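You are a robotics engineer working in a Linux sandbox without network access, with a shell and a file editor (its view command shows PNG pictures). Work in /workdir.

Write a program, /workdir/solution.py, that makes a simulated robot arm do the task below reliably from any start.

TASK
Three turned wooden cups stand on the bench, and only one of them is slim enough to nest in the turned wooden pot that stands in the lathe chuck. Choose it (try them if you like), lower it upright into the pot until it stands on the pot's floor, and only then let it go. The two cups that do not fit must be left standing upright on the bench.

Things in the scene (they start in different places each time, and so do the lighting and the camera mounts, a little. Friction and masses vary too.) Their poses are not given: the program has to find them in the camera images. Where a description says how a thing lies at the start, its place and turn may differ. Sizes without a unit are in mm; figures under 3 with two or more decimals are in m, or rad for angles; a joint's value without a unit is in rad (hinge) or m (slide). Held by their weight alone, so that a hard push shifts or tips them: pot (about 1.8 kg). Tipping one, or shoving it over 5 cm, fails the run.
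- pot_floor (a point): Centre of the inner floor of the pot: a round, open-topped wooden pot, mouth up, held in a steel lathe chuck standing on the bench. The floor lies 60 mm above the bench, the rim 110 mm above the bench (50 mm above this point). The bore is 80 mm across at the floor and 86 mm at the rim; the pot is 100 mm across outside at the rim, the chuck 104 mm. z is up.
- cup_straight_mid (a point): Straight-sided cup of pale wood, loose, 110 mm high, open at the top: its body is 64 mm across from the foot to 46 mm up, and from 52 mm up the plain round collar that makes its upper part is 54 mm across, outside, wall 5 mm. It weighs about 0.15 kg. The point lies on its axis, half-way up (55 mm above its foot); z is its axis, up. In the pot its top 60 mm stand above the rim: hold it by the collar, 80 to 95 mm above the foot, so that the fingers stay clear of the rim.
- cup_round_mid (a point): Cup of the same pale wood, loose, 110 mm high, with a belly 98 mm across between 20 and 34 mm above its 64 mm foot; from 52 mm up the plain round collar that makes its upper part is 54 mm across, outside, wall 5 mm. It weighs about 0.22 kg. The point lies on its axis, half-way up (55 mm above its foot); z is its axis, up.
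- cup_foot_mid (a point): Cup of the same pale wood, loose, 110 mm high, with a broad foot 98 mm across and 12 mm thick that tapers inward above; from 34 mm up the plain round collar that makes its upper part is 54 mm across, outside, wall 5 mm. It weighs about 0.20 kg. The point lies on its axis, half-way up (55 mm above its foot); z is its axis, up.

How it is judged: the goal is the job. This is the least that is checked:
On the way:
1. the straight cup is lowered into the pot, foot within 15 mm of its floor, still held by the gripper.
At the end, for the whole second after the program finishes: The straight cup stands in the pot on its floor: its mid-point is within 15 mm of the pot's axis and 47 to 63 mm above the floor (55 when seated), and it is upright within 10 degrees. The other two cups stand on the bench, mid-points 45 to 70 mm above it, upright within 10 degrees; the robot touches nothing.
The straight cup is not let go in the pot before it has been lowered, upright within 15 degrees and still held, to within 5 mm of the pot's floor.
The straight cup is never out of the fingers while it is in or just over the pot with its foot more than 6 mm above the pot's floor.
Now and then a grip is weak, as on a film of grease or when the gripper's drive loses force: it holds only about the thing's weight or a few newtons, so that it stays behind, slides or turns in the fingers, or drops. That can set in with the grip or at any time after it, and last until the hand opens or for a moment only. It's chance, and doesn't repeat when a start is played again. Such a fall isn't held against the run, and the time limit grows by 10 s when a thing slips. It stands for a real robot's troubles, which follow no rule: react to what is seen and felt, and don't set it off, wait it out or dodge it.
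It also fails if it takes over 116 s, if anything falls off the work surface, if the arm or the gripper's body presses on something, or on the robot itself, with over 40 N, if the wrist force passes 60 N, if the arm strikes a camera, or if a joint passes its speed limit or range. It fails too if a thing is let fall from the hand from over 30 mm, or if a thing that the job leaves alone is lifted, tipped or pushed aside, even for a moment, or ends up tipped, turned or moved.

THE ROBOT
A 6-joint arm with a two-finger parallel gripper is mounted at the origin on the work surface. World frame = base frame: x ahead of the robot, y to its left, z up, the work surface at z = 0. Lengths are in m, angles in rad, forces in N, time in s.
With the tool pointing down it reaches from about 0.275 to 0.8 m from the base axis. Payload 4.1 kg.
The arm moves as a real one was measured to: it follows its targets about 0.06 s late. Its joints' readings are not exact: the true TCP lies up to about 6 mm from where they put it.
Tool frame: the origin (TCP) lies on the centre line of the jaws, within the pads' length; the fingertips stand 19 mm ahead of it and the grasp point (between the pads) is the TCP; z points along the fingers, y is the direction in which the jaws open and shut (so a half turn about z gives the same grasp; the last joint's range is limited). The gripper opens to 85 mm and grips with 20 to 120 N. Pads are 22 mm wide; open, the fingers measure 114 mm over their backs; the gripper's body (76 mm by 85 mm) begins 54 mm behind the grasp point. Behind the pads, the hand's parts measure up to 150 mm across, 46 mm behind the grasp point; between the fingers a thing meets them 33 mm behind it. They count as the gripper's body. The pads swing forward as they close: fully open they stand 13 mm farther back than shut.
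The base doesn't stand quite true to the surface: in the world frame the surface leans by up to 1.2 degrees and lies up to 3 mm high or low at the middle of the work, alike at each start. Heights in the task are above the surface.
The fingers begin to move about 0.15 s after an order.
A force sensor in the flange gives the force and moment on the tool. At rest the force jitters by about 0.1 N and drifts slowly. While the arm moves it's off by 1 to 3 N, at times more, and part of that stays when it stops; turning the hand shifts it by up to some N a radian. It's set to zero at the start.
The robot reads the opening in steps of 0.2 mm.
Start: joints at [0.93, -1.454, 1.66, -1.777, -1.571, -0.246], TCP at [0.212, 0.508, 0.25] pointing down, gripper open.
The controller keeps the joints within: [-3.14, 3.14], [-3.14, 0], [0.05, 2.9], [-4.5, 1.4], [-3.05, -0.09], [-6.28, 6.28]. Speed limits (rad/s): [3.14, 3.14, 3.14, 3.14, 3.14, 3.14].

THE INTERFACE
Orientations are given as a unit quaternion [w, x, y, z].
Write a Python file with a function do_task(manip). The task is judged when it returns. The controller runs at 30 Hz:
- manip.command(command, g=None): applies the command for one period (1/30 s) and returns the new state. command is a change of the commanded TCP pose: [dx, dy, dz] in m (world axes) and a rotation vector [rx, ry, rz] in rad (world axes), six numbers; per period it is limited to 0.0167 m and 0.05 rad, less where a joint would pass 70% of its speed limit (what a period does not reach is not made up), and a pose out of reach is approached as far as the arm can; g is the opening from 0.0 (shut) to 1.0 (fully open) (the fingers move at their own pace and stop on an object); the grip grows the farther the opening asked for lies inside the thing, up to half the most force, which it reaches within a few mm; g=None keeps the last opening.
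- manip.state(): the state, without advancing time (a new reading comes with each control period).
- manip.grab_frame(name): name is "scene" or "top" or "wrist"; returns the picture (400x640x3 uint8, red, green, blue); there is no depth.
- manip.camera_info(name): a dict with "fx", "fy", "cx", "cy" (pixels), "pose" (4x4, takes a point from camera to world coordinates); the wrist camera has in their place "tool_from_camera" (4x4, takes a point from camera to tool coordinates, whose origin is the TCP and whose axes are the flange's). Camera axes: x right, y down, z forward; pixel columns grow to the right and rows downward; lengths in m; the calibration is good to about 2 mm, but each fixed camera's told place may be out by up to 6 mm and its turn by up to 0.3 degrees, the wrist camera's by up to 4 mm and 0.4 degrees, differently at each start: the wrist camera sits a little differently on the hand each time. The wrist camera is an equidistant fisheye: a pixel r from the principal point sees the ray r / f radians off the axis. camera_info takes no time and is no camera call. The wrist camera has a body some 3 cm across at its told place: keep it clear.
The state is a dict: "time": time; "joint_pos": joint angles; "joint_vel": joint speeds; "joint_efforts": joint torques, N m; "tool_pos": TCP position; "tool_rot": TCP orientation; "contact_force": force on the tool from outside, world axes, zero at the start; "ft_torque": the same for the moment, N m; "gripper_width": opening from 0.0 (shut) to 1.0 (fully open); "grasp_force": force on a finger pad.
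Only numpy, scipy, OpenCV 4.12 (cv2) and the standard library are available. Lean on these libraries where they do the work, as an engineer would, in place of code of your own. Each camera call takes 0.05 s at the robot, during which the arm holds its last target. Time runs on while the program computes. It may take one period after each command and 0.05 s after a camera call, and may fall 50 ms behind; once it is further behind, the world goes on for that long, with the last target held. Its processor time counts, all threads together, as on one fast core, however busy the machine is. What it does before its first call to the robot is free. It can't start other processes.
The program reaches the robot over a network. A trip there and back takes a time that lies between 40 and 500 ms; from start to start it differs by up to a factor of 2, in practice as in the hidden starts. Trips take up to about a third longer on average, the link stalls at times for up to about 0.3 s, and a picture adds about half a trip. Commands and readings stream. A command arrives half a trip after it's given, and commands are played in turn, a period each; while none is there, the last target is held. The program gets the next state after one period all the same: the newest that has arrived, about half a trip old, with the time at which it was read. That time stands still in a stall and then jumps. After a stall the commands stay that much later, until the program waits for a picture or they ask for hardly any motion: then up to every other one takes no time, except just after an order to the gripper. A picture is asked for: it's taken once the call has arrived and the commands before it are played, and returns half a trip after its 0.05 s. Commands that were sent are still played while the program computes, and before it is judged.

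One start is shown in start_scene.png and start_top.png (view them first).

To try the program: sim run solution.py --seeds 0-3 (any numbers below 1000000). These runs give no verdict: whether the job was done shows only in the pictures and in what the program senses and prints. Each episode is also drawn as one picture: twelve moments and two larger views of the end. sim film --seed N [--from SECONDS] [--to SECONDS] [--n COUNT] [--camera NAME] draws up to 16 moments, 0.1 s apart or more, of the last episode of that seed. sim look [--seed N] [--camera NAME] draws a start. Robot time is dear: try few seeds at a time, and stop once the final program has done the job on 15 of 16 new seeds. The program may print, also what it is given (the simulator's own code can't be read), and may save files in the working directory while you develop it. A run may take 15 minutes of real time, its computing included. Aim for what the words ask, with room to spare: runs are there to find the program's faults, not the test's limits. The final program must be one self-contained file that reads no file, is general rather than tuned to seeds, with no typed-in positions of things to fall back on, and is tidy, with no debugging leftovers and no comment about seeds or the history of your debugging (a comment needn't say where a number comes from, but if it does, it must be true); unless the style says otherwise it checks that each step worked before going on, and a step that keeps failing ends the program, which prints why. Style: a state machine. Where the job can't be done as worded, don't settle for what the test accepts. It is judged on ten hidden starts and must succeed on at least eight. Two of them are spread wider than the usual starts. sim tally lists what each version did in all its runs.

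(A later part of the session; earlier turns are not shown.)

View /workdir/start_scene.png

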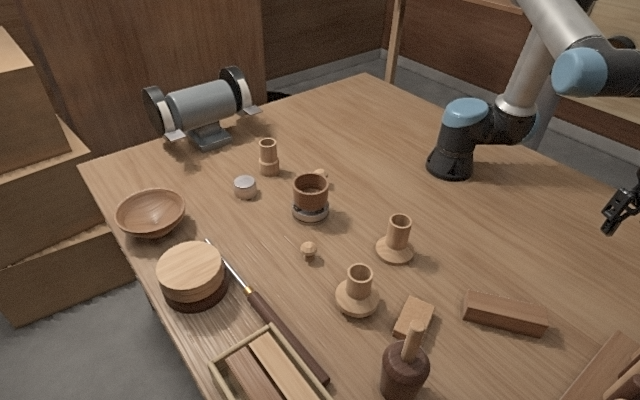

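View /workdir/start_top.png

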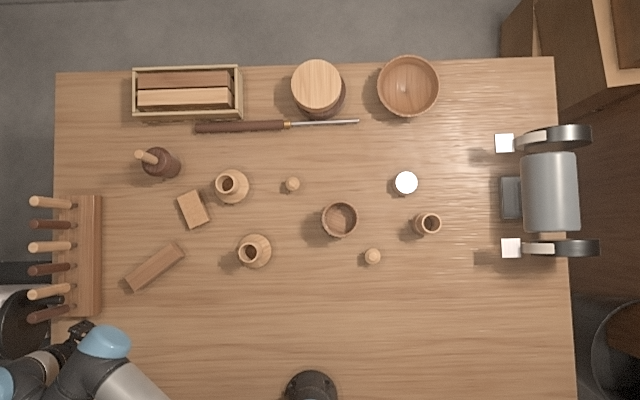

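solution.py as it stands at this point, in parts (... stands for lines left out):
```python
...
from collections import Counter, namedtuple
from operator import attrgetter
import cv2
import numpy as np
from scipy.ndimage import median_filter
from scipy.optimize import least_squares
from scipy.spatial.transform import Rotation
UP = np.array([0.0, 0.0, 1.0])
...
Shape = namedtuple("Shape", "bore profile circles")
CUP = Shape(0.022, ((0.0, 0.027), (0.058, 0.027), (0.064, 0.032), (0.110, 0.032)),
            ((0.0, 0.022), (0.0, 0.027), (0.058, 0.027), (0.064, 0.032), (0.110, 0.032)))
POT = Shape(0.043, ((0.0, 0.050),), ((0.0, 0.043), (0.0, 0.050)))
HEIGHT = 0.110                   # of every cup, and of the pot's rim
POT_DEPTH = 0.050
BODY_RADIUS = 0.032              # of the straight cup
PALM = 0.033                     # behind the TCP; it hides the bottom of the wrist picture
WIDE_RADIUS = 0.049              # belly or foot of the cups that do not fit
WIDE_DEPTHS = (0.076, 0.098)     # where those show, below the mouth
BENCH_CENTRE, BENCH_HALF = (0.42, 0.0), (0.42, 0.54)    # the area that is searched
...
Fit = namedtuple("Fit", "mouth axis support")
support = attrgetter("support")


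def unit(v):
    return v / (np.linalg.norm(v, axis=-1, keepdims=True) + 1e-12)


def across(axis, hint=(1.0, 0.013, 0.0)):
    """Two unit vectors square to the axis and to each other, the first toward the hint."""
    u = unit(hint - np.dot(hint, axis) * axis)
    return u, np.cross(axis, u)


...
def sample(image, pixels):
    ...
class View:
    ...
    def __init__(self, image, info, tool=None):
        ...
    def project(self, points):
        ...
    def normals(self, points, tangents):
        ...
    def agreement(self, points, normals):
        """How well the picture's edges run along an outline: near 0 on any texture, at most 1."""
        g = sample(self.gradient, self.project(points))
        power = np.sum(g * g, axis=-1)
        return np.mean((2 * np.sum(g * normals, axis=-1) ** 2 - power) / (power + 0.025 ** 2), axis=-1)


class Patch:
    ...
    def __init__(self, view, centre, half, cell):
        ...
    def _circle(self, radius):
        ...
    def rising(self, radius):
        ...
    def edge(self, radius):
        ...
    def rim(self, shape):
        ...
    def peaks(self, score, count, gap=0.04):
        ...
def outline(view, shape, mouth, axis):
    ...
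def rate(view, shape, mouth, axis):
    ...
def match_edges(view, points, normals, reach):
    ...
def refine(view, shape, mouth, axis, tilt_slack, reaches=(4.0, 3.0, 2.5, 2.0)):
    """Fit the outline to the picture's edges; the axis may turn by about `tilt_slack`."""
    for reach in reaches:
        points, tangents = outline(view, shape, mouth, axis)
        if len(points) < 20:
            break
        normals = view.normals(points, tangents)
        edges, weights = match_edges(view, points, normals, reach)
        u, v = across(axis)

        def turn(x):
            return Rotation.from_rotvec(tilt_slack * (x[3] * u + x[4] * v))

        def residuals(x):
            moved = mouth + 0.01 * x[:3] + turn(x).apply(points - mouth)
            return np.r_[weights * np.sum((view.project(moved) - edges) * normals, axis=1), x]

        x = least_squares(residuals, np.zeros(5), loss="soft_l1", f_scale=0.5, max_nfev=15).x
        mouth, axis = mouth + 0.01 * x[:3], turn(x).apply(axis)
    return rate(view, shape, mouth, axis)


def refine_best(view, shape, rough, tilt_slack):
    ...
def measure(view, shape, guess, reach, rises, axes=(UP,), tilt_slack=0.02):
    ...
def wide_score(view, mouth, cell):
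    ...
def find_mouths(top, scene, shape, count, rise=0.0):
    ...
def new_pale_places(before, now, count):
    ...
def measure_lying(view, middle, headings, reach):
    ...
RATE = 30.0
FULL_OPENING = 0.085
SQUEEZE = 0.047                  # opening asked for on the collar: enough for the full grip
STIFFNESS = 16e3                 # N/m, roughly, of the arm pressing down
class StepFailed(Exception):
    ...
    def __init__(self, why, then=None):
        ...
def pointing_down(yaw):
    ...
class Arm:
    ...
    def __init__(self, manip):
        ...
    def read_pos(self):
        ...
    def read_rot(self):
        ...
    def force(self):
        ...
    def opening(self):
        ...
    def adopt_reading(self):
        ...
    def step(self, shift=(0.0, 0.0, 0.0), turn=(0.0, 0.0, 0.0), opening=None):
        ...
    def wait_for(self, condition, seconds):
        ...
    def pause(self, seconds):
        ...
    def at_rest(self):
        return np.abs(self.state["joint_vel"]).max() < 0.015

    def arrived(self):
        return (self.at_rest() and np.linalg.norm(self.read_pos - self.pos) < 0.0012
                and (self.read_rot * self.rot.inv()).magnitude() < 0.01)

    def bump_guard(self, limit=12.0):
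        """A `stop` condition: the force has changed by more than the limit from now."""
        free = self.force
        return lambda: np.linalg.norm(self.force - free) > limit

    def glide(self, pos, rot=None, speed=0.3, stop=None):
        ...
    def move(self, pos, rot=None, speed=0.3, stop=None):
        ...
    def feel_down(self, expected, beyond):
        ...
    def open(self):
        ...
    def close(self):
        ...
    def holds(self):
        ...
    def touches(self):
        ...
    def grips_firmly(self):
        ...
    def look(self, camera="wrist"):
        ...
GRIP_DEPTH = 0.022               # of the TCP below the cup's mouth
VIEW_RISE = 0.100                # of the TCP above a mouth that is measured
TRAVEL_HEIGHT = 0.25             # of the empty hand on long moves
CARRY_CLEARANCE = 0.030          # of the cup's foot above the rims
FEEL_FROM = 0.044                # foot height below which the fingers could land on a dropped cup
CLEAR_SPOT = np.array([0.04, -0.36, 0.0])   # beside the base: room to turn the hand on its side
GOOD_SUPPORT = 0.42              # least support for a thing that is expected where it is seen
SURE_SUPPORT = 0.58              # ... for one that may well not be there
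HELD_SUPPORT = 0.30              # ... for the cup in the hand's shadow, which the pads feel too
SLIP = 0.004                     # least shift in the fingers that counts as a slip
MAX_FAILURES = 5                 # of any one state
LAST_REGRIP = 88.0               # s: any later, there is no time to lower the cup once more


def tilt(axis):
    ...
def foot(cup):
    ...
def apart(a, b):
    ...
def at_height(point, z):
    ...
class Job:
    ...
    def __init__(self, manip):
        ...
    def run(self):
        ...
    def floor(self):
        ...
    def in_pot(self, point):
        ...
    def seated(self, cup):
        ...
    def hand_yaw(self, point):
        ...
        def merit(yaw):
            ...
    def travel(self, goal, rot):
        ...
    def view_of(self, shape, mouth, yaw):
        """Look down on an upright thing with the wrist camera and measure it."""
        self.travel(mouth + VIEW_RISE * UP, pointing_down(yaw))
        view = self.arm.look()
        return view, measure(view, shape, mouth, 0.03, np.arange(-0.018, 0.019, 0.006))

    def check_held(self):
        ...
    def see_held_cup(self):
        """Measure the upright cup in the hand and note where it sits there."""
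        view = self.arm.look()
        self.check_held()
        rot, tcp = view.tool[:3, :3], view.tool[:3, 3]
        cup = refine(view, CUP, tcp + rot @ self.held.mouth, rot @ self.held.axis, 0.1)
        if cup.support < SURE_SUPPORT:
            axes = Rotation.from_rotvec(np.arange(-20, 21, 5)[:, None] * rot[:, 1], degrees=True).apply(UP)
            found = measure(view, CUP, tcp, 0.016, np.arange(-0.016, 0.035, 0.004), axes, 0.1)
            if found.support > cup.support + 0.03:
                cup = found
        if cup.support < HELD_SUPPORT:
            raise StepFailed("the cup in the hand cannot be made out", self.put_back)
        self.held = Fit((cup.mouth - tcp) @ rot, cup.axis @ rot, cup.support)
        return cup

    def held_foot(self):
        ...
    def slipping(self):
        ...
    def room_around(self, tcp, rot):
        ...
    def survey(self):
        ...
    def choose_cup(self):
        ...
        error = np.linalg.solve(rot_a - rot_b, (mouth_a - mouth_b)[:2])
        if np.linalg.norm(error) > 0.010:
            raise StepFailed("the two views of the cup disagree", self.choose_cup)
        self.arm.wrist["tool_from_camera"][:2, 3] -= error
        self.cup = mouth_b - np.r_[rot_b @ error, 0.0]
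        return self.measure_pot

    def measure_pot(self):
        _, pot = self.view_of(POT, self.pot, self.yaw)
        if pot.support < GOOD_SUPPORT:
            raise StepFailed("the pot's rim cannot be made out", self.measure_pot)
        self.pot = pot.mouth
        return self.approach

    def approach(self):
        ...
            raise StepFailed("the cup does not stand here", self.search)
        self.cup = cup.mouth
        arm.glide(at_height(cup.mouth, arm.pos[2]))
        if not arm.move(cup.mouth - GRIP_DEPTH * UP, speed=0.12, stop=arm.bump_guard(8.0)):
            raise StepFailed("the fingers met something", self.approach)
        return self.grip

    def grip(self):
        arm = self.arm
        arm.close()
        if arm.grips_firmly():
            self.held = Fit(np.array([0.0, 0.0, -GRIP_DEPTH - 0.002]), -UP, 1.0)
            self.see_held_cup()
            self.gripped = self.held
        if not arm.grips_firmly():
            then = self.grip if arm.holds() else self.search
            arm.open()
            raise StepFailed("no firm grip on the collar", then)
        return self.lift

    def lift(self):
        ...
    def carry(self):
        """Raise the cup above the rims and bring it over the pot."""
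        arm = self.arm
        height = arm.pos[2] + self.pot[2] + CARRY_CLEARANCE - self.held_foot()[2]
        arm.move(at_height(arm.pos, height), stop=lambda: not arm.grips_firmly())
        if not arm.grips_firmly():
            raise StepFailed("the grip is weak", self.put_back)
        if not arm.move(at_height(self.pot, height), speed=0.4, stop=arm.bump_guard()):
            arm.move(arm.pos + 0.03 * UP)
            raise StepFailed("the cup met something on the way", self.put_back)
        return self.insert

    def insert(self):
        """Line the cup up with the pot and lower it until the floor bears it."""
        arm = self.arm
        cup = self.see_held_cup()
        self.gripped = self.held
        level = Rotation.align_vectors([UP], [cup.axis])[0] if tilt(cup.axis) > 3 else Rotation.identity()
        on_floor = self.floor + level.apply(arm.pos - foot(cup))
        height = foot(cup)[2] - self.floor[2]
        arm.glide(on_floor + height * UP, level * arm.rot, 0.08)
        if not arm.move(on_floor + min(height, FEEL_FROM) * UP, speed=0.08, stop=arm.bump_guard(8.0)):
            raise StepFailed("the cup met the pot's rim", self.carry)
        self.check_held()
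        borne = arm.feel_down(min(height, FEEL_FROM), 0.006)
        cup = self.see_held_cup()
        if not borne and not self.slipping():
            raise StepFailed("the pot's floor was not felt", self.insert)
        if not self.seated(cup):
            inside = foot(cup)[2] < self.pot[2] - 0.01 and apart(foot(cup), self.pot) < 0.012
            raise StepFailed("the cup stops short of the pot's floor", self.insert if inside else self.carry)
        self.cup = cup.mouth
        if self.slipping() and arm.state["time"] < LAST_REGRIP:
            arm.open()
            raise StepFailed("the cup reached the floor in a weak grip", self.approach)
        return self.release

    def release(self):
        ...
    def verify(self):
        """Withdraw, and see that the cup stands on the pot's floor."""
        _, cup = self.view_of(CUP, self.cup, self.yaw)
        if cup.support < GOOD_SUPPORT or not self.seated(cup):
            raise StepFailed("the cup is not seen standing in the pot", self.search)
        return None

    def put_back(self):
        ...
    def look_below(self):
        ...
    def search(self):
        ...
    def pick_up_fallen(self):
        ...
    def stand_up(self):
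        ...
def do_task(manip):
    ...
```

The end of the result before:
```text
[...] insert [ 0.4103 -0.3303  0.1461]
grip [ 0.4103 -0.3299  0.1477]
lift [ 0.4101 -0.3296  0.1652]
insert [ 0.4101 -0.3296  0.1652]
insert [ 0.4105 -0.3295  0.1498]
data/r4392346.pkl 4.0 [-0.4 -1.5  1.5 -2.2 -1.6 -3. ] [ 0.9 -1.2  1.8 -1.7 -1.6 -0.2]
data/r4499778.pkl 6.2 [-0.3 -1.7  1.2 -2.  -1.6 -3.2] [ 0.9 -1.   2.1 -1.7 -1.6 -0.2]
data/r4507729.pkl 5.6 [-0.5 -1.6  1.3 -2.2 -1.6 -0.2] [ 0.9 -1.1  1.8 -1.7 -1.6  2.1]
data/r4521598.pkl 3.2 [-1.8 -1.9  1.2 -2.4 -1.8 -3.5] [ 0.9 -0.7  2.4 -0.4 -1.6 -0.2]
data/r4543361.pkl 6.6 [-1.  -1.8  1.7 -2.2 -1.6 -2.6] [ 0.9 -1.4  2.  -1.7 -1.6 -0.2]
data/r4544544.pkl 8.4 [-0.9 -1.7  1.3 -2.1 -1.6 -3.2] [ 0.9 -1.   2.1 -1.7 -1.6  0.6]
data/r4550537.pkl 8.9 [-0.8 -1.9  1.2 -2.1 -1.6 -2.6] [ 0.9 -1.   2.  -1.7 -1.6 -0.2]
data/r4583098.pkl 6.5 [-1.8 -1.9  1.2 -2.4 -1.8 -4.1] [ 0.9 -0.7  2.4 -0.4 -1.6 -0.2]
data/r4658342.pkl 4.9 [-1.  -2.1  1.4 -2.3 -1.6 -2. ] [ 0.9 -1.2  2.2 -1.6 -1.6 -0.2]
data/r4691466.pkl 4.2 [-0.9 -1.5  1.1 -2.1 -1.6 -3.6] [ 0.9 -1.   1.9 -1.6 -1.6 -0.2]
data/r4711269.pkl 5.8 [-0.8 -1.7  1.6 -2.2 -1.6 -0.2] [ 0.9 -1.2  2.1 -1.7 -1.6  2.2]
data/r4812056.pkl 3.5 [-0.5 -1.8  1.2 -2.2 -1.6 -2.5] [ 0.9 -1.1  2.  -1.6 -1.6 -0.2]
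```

```bash
cd /workdir; python3 - <<'E'
s=open('solution.py').read()
def R(a,b):
    global s
    assert s.count(a)==1,a; s=s.replace(a,b)
R("def bump_guard(self, limit=12.0):","def bump_guard(self, limit):")
R("stop=arm.bump_guard()):","stop=arm.bump_guard(18.0)):")
R("near 0 on any texture, at most 1","low on mere wood grain, at most 1")
R('''def across(axis, hint=(1.0, 0.013, 0.0)):''','''def across(axis, hint):''')
R("u, v = across(axis)\n","u, v = across(axis, view.eye - mouth)\n")
R("HELD_SUPPORT = 0.30","HELD_SUPPORT = 0.20")
R("if found.support > cup.support + 0.03:","if found.support > max(cup.support + 0.03, 0.35):")
R('''            raise StepFailed("the cup is not seen standing in the pot", self.search)
''','''            raise StepFailed("the cup is not seen standing in the pot", self.search)
        print(f"the cup's foot is seen {1e3 * apart(foot(cup), self.pot):.1f} mm from the pot's axis "
              f"and {1e3 * (foot(cup) - self.floor)[2]:+.1f} mm from its floor")
''')
R('''        self.check_held()
        arm.open()
        return self.approach
''','''        self.check_held()
        arm.open()
        return self.approach
''')
R('''    def grip(self):
''','''    def grip(self):
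        """Close on the collar, and note where the cup sits in the hand."""
''')
R('''    def measure_pot(self):
''','''    def measure_pot(self):
        """Measure the pot's rim from the pose in which the cup will arrive."""
'''.replace("from the pose in which the cup will arrive","with the wrist camera"))
open('solution.py','w').write(s)
E
sed -n '/^    def wait_for/,/^    # ---- helpers/p' solution.py; sim run solution.py --seeds 100-107 > f1.txt; grep -vE "drawn|printed|s  (survey|choose|measure|approach|grip|lift|carry|insert|release|verify)" f1.txt
```

```text
    def wait_for(self, condition, seconds):
        """Hold still until the condition has held for a few readings; False on a timeout."""
        held = 0
        for _ in range(int(seconds * RATE)):
            self.step()
            held = held + 1 if condition() else 0
            if held >= 3:
                return True
        return False

    def pause(self, seconds):
        self.wait_for(lambda: False, seconds)

    def at_rest(self):
        return np.abs(self.state["joint_vel"]).max() < 0.015

    def arrived(self):
        return (self.at_rest() and np.linalg.norm(self.read_pos - self.pos) < 0.0012
                and (self.read_rot * self.rot.inv()).magnitude() < 0.01)

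    def bump_guard(self, limit):
        """A `stop` condition: the force has changed by more than the limit from now."""
        free = self.force
        return lambda: np.linalg.norm(self.force - free) > limit

    def glide(self, pos, rot=None, speed=0.3, stop=None):
        """Send a smooth move, which arcs about the base, without waiting for it to be played.

        Returns False if `stop` cut it short.
        """
        start, goal = (np.array([np.hypot(p[0], p[1]), np.arctan2(p[1], p[0]), p[2]])
                       for p in (self.pos, pos))
        swing = goal[1] - start[1]
        turn = np.zeros(3) if rot is None else (rot * self.rot.inv()).as_rotvec()
        if np.hypot(turn[0], turn[1]) < 0.01 and abs(self.state["joint_pos"][5] + swing - turn[2]) > 5.8:
            turn[2] -= 2 * np.pi * np.sign(turn[2])     # the long way round: the last joint would run out
        length = np.linalg.norm((goal - start) * (1.0, max(start[0], goal[0]), 1.0))
        angle = max(np.linalg.norm(turn), abs(swing - turn[2]))
        seconds = max(np.pi / 2 * max(length / speed, angle / 1.5), 2.2 * np.sqrt(length), 0.2)
        progress = (1 - np.cos(np.linspace(0, np.pi, int(seconds * RATE) + 2))) / 2
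        for done, part in zip(progress[1:], np.diff(progress)):
            radius, bearing, z = start + done * (goal - start)
            self.step(np.array([radius * np.cos(bearing), radius * np.sin(bearing), z]) - self.pos, part * turn)
            if stop is not None and stop():
                return False
        return True

    def move(self, pos, rot=None, speed=0.3, stop=None):
        """Move and wait until the arm is there; False if `stop` cut it short."""
        rot = self.rot if rot is None else rot
        for _ in range(2):
            if not self.glide(pos, rot, speed, stop):
                return False
            if self.wait_for(self.arrived, 2.5):
                return True
            self.adopt_reading()
        raise StepFailed(f"the arm does not get to {np.round(pos, 3)}")

    def feel_down(self, expected, beyond):
        """Lower the held cup until something bears it, about `expected` further down.

        The arm is stiff and the readings are late, so the target is never let run more
        than a millimetre or two ahead of the last reading: that bounds the force.
        Returns whether a load was felt.
        """
        level = self.pos[2] - max(expected, 0.0)
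        free, sag = self.force, self.read_pos[2] - self.pos[2]
        deadline = self.state["time"] + 30.0
        while self.holds():
            at_end = self.pos[2] <= level - beyond or self.state["time"] > deadline
            if at_end or np.linalg.norm(self.force - free) > 6.0:
                self.pause(0.7)
                load = self.force - free
                if np.linalg.norm(load) > 5.0:
                    self.move(self.pos + UP * max(load[2] - 3.0, 0.0) / STIFFNESS)
                    return True
                if at_end:
                    break
                free = self.force
            allowed = 0.002 if self.pos[2] > level + 0.003 else 0.0011
            ahead = self.read_pos[2] - sag - self.pos[2]
            self.step(-UP * np.clip(allowed - ahead, 0.0, 0.0003))
        return False

    def open(self):
        self.step(opening=FULL_OPENING)
        if not self.wait_for(lambda: self.opening > FULL_OPENING - 0.003, 4.0):
            raise StepFailed("the gripper does not open")

    def close(self):
        self.step(opening=SQUEEZE)
        self.wait_for(lambda: self.opening < 0.058, 3.0)
        self.wait_for(self.grips_firmly, 1.0)
        self.pause(0.2)

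    def holds(self):
        """Whether the fingers stand as far apart as the cup keeps them."""
        return SQUEEZE + 0.003 < self.opening < 0.070

    def touches(self):
        return self.state["grasp_force"] > 0.05

    def grips_firmly(self):
        return self.holds() and self.state["grasp_force"] > 25.0

    def look(self, camera="wrist"):
        image = self.manip.grab_frame(camera)
        self.state = self.manip.state()
        if camera != "wrist":
            return View(image, self.manip.camera_info(camera))
        tool = np.eye(4)
        tool[:3, :3], tool[:3, 3] = self.read_rot.as_matrix(), self.read_pos
        return View(image, self.wrist, tool)


# ---------------------------------------------------------------- the job

GRIP_DEPTH = 0.022               # of the TCP below the cup's mouth
VIEW_RISE = 0.100                # of the TCP above a mouth that is measured
TRAVEL_HEIGHT = 0.25             # of the empty hand on long moves
CARRY_CLEARANCE = 0.030          # of the cup's foot above the rims
FEEL_FROM = 0.044                # foot height below which the fingers could land on a dropped cup
CLEAR_SPOT = np.array([0.04, -0.36, 0.0])   # beside the base: room to turn the hand on its side
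GOOD_SUPPORT = 0.42              # least support for a thing that is expected where it is seen
SURE_SUPPORT = 0.58              # ... for one that may well not be there
HELD_SUPPORT = 0.20              # ... for the cup in the hand's shadow, which the pads feel too
SLIP = 0.004                     # least shift in the fingers that counts as a slip
MAX_FAILURES = 5                 # of any one state
LAST_REGRIP = 88.0               # s: any later, there is no time to lower the cup once more


def tilt(axis):
    return np.degrees(np.arccos(np.clip(axis[2], -1.0, 1.0)))


def foot(cup):
    return cup.mouth - HEIGHT * cup.axis


def apart(a, b):
    return float(np.linalg.norm((a - b)[:2]))


def at_height(point, z):
    return np.array([point[0], point[1], z])


class Job:
    """The state machine: each state is a method that returns the next one, or None when done.

    survey > choose_cup > measure_pot > approach > grip > lift > carry > insert > release > verify
    a grip that slips:   put_back > approach
    a cup that is lost:  look_below or search > approach
    a cup on its side:   search > pick_up_fallen > stand_up > approach
    """

    def __init__(self, manip):
        self.arm = Arm(manip)
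        self.park = self.arm.pos, self.arm.rot
        self.first_top = None            # the bench as it was at the start
        self.pot = self.cup = None       # mouths of the pot, and of the cup where it last stood
        self.others = []                 # mouths of the cups that do not fit
        self.fallen = []                 # places where the cup may lie on its side
        self.yaw = 0.0                   # of the hand, for the present grasp
        self.held = self.gripped = None  # the cup in tool coordinates: now, and when gripped

    def run(self):
        state, failures = self.survey, Counter()
        while state is not None:
            name = state.__name__
            print(f"{self.arm.state['time']:5.1f} s  {name}")
            try:
                state = state()
            except StepFailed as failure:
                print(f"{name} failed: {failure}")
                failures[name] += 1
                if failure.then is None or failures[name] >= MAX_FAILURES:
                    print("giving up: the job is not done")
                    return
                state = failure.then
        print("done: the straight cup stands in the pot")

    # ---- helpers
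seed 100: ran (40.15 s, 0.84 s of it while the program computed)
  peaks (forces smoothed over 0.04 s; joint_speed as a share of its limit): {'wrist_N': 8.34, 'joint_speed': 0.47}
    the cup's foot is seen 0.8 mm from the pot's axis and -2.6 mm from its floor
    done: the straight cup stands in the pot
seed 101: ran (39.55 s, 0.83 s of it while the program computed)
  peaks (forces smoothed over 0.04 s; joint_speed as a share of its limit): {'wrist_N': 19.28, 'joint_speed': 0.47}
    the cup's foot is seen 2.5 mm from the pot's axis and -0.7 mm from its floor
    done: the straight cup stands in the pot
seed 102: ran (37.93 s, 1.18 s of it while the program computed)
  peaks (forces smoothed over 0.04 s; joint_speed as a share of its limit): {'wrist_N': 9.35, 'joint_speed': 0.47}
    the cup's foot is seen 0.8 mm from the pot's axis and -1.9 mm from its floor
    done: the straight cup stands in the pot
seed 103: ran (41.02 s, 1.38 s of it while the program computed)
  peaks (forces smoothed over 0.04 s; joint_speed as a share of its limit): {'wrist_N': 15.43, 'joint_speed': 0.47}
    the cup's foot is seen 1.1 mm from the pot's axis and -0.4 mm from its floor
    done: the straight cup stands in the pot
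seed 104: ran (41.52 s, 0.81 s of it while the program computed)
  peaks (forces smoothed over 0.04 s; joint_speed as a share of its limit): {'wrist_N': 9.77, 'joint_speed': 0.47}
    the cup's foot is seen 1.0 mm from the pot's axis and -2.2 mm from its floor
    done: the straight cup stands in the pot
seed 105: ran (42.86 s, 0.86 s of it while the program computed)
  peaks (forces smoothed over 0.04 s; joint_speed as a share of its limit): {'wrist_N': 10.51, 'joint_speed': 0.47}
    the cup's foot is seen 1.0 mm from the pot's axis and -1.6 mm from its floor
    done: the straight cup stands in the pot
seed 106: ran (41.6 s, 0.82 s of it while the program computed)
  peaks (forces smoothed over 0.04 s; joint_speed as a share of its limit): {'wrist_N': 8.92, 'joint_speed': 0.47}
    the cup's foot is seen 0.8 mm from the pot's axis and -2.4 mm from its floor
    done: the straight cup stands in the pot
seed 107: ran (44.08 s, 1.29 s of it while the program computed)
  peaks (forces smoothed over 0.04 s; joint_speed as a share of its limit): {'wrist_N': 10.05, 'joint_speed': 0.46}
    the cup's foot is seen 1.0 mm from the pot's axis and +1.5 mm from its floor
    done: the straight cup stands in the pot
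8 run
```

```bash
cd /workdir; sim run solution.py --seeds 108-115 > f2.txt; grep -vE "drawn|printed|s  (survey|choose|measure|approach|grip|lift|carry|insert|release|verify)" f2.txt; python3 - <<'E'
import re,cv2,numpy as np
fs=re.findall(r'picture: (\S+)',open('f1.txt').read()+open('f2.txt').read());print(fs)
T=[]
for f in fs:
    im=cv2.imread(f); a=cv2.resize(im[50:225,20:230],None,fx=1.15,fy=1.15); b=cv2.resize(im[500:675,920:1130],None,fx=1.15,fy=1.15)
    c=cv2.resize(im[790:990,190:390],(a.shape[0],a.shape[0])); t=np.hstack([a,b,c]); cv2.putText(t,f.split('_')[-1][:-4],(3,15),0,.5,(0,255,255),1); T.append(t)
for k in (0,1): cv2.imwrite(f'e{k}.png',np.vstack([np.hstack(T[8*k+i:8*k+i+2]) for i in range(0,8,2)]))
E
sim tally
```

View /workdir/e0.png

View /workdir/e1.png

```text
seed 108: ran (40.14 s, 1.0 s of it while the program computed)
  peaks (forces smoothed over 0.04 s; joint_speed as a share of its limit): {'wrist_N': 11.11, 'joint_speed': 0.47}
    the cup's foot is seen 0.9 mm from the pot's axis and -2.2 mm from its floor
    done: the straight cup stands in the pot
seed 109: ran (46.13 s, 1.26 s of it while the program computed)
  peaks (forces smoothed over 0.04 s; joint_speed as a share of its limit): {'wrist_N': 8.45, 'joint_speed': 0.47}
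    the cup's foot is seen 1.4 mm from the pot's axis and -3.3 mm from its floor
    done: the straight cup stands in the pot
seed 110: ran (37.08 s, 1.11 s of it while the program computed)
  peaks (forces smoothed over 0.04 s; joint_speed as a share of its limit): {'wrist_N': 13.54, 'joint_speed': 0.47}
    the cup's foot is seen 1.6 mm from the pot's axis and -2.6 mm from its floor
    done: the straight cup stands in the pot
seed 111: ran (40.18 s, 0.78 s of it while the program computed)
  peaks (forces smoothed over 0.04 s; joint_speed as a share of its limit): {'wrist_N': 14.07, 'joint_speed': 0.47}
    the cup's foot is seen 1.1 mm from the pot's axis and -2.4 mm from its floor
    done: the straight cup stands in the pot
seed 112: ran (38.73 s, 1.24 s of it while the program computed)
  peaks (forces smoothed over 0.04 s; joint_speed as a share of its limit): {'wrist_N': 9.74, 'joint_speed': 0.47}
    the cup's foot is seen 1.2 mm from the pot's axis and +0.0 mm from its floor
    done: the straight cup stands in the pot
seed 113: ran (42.47 s, 1.11 s of it while the program computed)
  peaks (forces smoothed over 0.04 s; joint_speed as a share of its limit): {'wrist_N': 12.41, 'joint_speed': 0.47}
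    the cup's foot is seen 1.9 mm from the pot's axis and -1.7 mm from its floor
    done: the straight cup stands in the pot
seed 114: ran (39.51 s, 0.79 s of it while the program computed)
  peaks (forces smoothed over 0.04 s; joint_speed as a share of its limit): {'wrist_N': 10.18, 'joint_speed': 0.47}
    the cup's foot is seen 2.0 mm from the pot's axis and -3.2 mm from its floor
    done: the straight cup stands in the pot
seed 115: ran (43.41 s, 1.5 s of it while the program computed)
  peaks (forces smoothed over 0.04 s; joint_speed as a share of its limit): {'wrist_N': 8.95, 'joint_speed': 0.47}
    the cup's foot is seen 1.6 mm from the pot's axis and -1.3 mm from its floor
    done: the straight cup stands in the pot
8 run
['/workdir/pics/film_49_100.png', '/workdir/pics/film_49_101.png', '/workdir/pics/film_49_102.png', '/workdir/pics/film_49_103.png', '/workdir/pics/film_49_104.png', '/workdir/pics/film_49_105.png', '/workdir/pics/film_49_106.png', '/workdir/pics/film_49_107.png', '/workdir/pics/film_57_108.png', '/workdir/pics/film_57_109.png', '/workdir/pics/film_57_110.png', '/workdir/pics/film_57_111.png', '/workdir/pics/film_57_112.png', '/workdir/pics/film_57_113.png', '/workdir/pics/film_57_114.png', '/workdir/pics/film_57_115.png']
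version 1, probe.py: 2 runs, on seeds 0-1; peak wrist force 0 N, highest fall 0 mm, largest shift of a thing to be left alone 0 mm
version 2, probe.py: 16 runs, on seeds 2-17; peak wrist force 0 N, highest fall 0 mm, largest shift of a thing to be left alone 0 mm
version 3, probe2.py: 1 runs, on seeds 3; peak wrist force 25 N, highest fall 0 mm, largest shift of a thing to be left alone 0 mm
version 4, dev.py: 12 runs, on seeds 0-11; peak wrist force 18 N, highest fall 0 mm, largest shift of a thing to be left alone 0 mm
version 5, dev.py: 4 runs, on seeds 2-3,5-6; peak wrist force 55 N, highest fall 87 mm, largest shift of a thing to be left alone 0 mm
version 6, dev.py: 2 runs, on seeds 2,6; peak wrist force 15 N, highest fall 116 mm, largest shift of a thing to be left alone 1 mm
version 7, dev.py: 4 runs, on seeds 5,7-9; peak wrist force 14 N, highest fall 61 mm, largest shift of a thing to be left alone 3 mm
version 8, solution.py as it stands: 16 runs, on seeds 100-115; peak wrist force 19 N, highest fall 0 mm, largest shift of a thing to be left alone 0 mm
```

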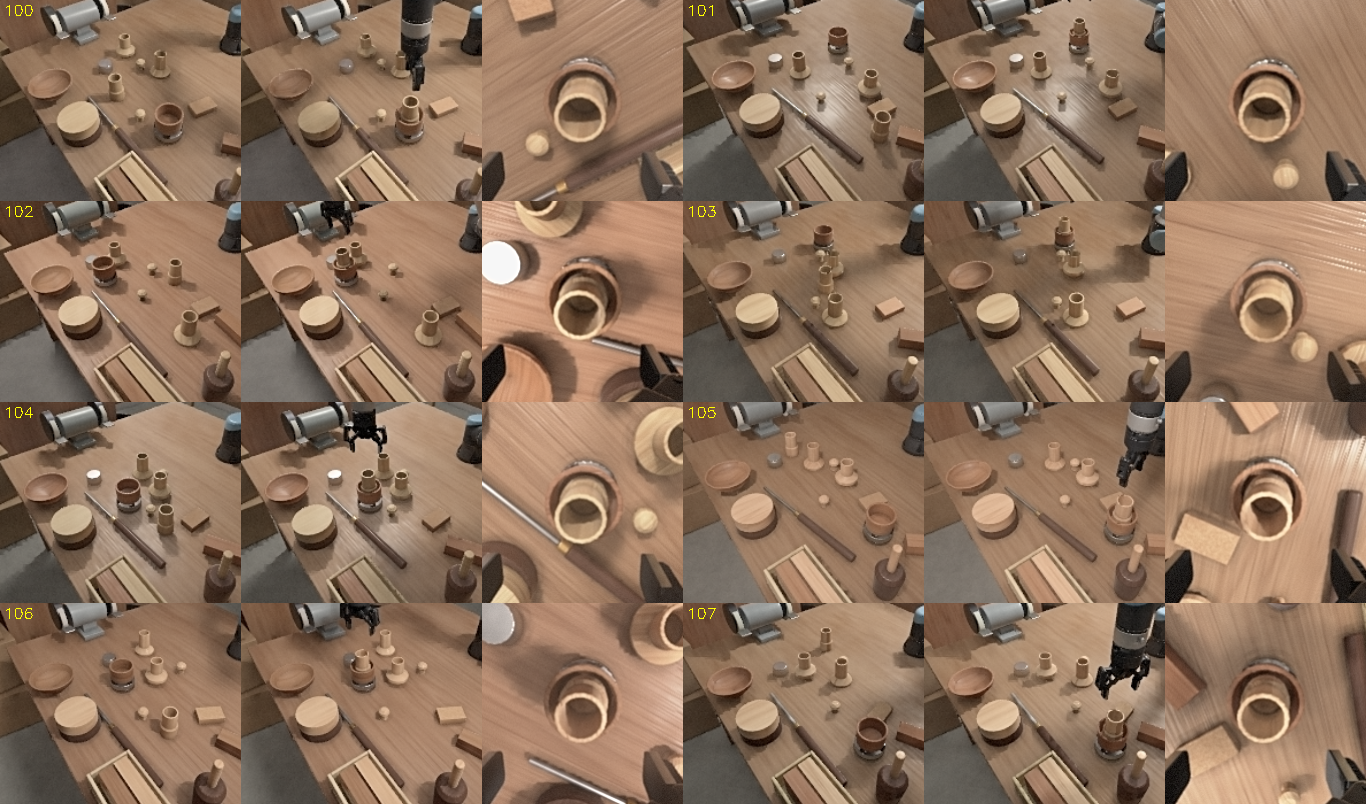

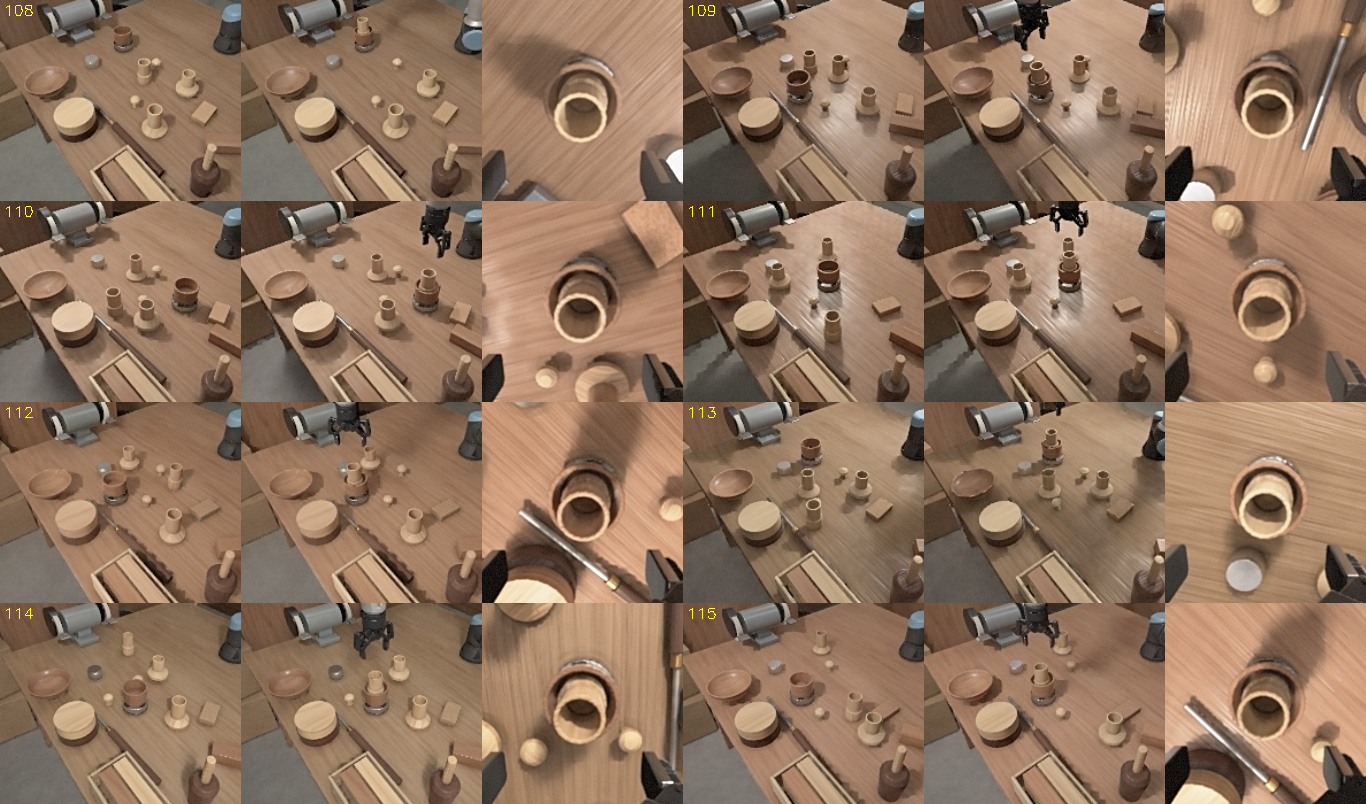

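```bash
cd /workdir; grep -nE "DBG|seed|open\(.+\)|pickle" solution.py; python3 - <<'E'
from solution import *
import pickle
d=pickle.load(open('data/r4583098.pkl','rb'))
p=[p for p in d['pics'] if p[3]=='pick_up_fallen'][0];s=p[2]
T=np.eye(4);T[:3,:3]=Rotation.from_quat(s['tool_rot'],scalar_first=True).as_matrix();T[:3,3]=s['tool_pos']
print(measure_lying(View(p[1],d['info']['wrist'],T),np.array([.429,.03,.032]),np.radians(np.arange(0,360,10)),.03))
class M:
    def __init__(s,f): s.p=np.array([.5,0,.228]);s.t=0;s.w=.62;s.f=f
    def camera_info(s,n): return d['info'][n]
    def state(s):
        pen=max(.088-s.p[2],0)
        return dict(time=s.t,tool_pos=s.p+[0,0,pen],tool_rot=[0,1,0,0],joint_pos=np.zeros(6),joint_vel=np.zeros(6),contact_force=np.array([0,0,pen*15e3]),gripper_width=s.w,grasp_force=s.f)
    def command(s,c,g=None):
        s.p=s.p+c[:3];s.t+=1/30
        if g: s.w=g
        return s.state()
for f in (10,0):
    m=M(f);j=Job(m);j.pot=np.array([.6,.2,.11]);j.cup=np.array([.5,0,.11]);j.held=Fit(np.array([0,0,-.022]),-UP,1)
    try: print(j.put_back().__name__,m.p,m.w)
    except StepFailed as e: print(e,'->',e.then.__name__)
E
```

```text
417:    def open(self):
Fit(mouth=array([ 0.38549764, -0.00169114,  0.03070591]), axis=array([-0.81282374, -0.58232282,  0.01475455]), support=0.6067566136614241)
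approach [0.5        0.         0.08776875] 1.0
the cup is out of the fingers -> look_below
```

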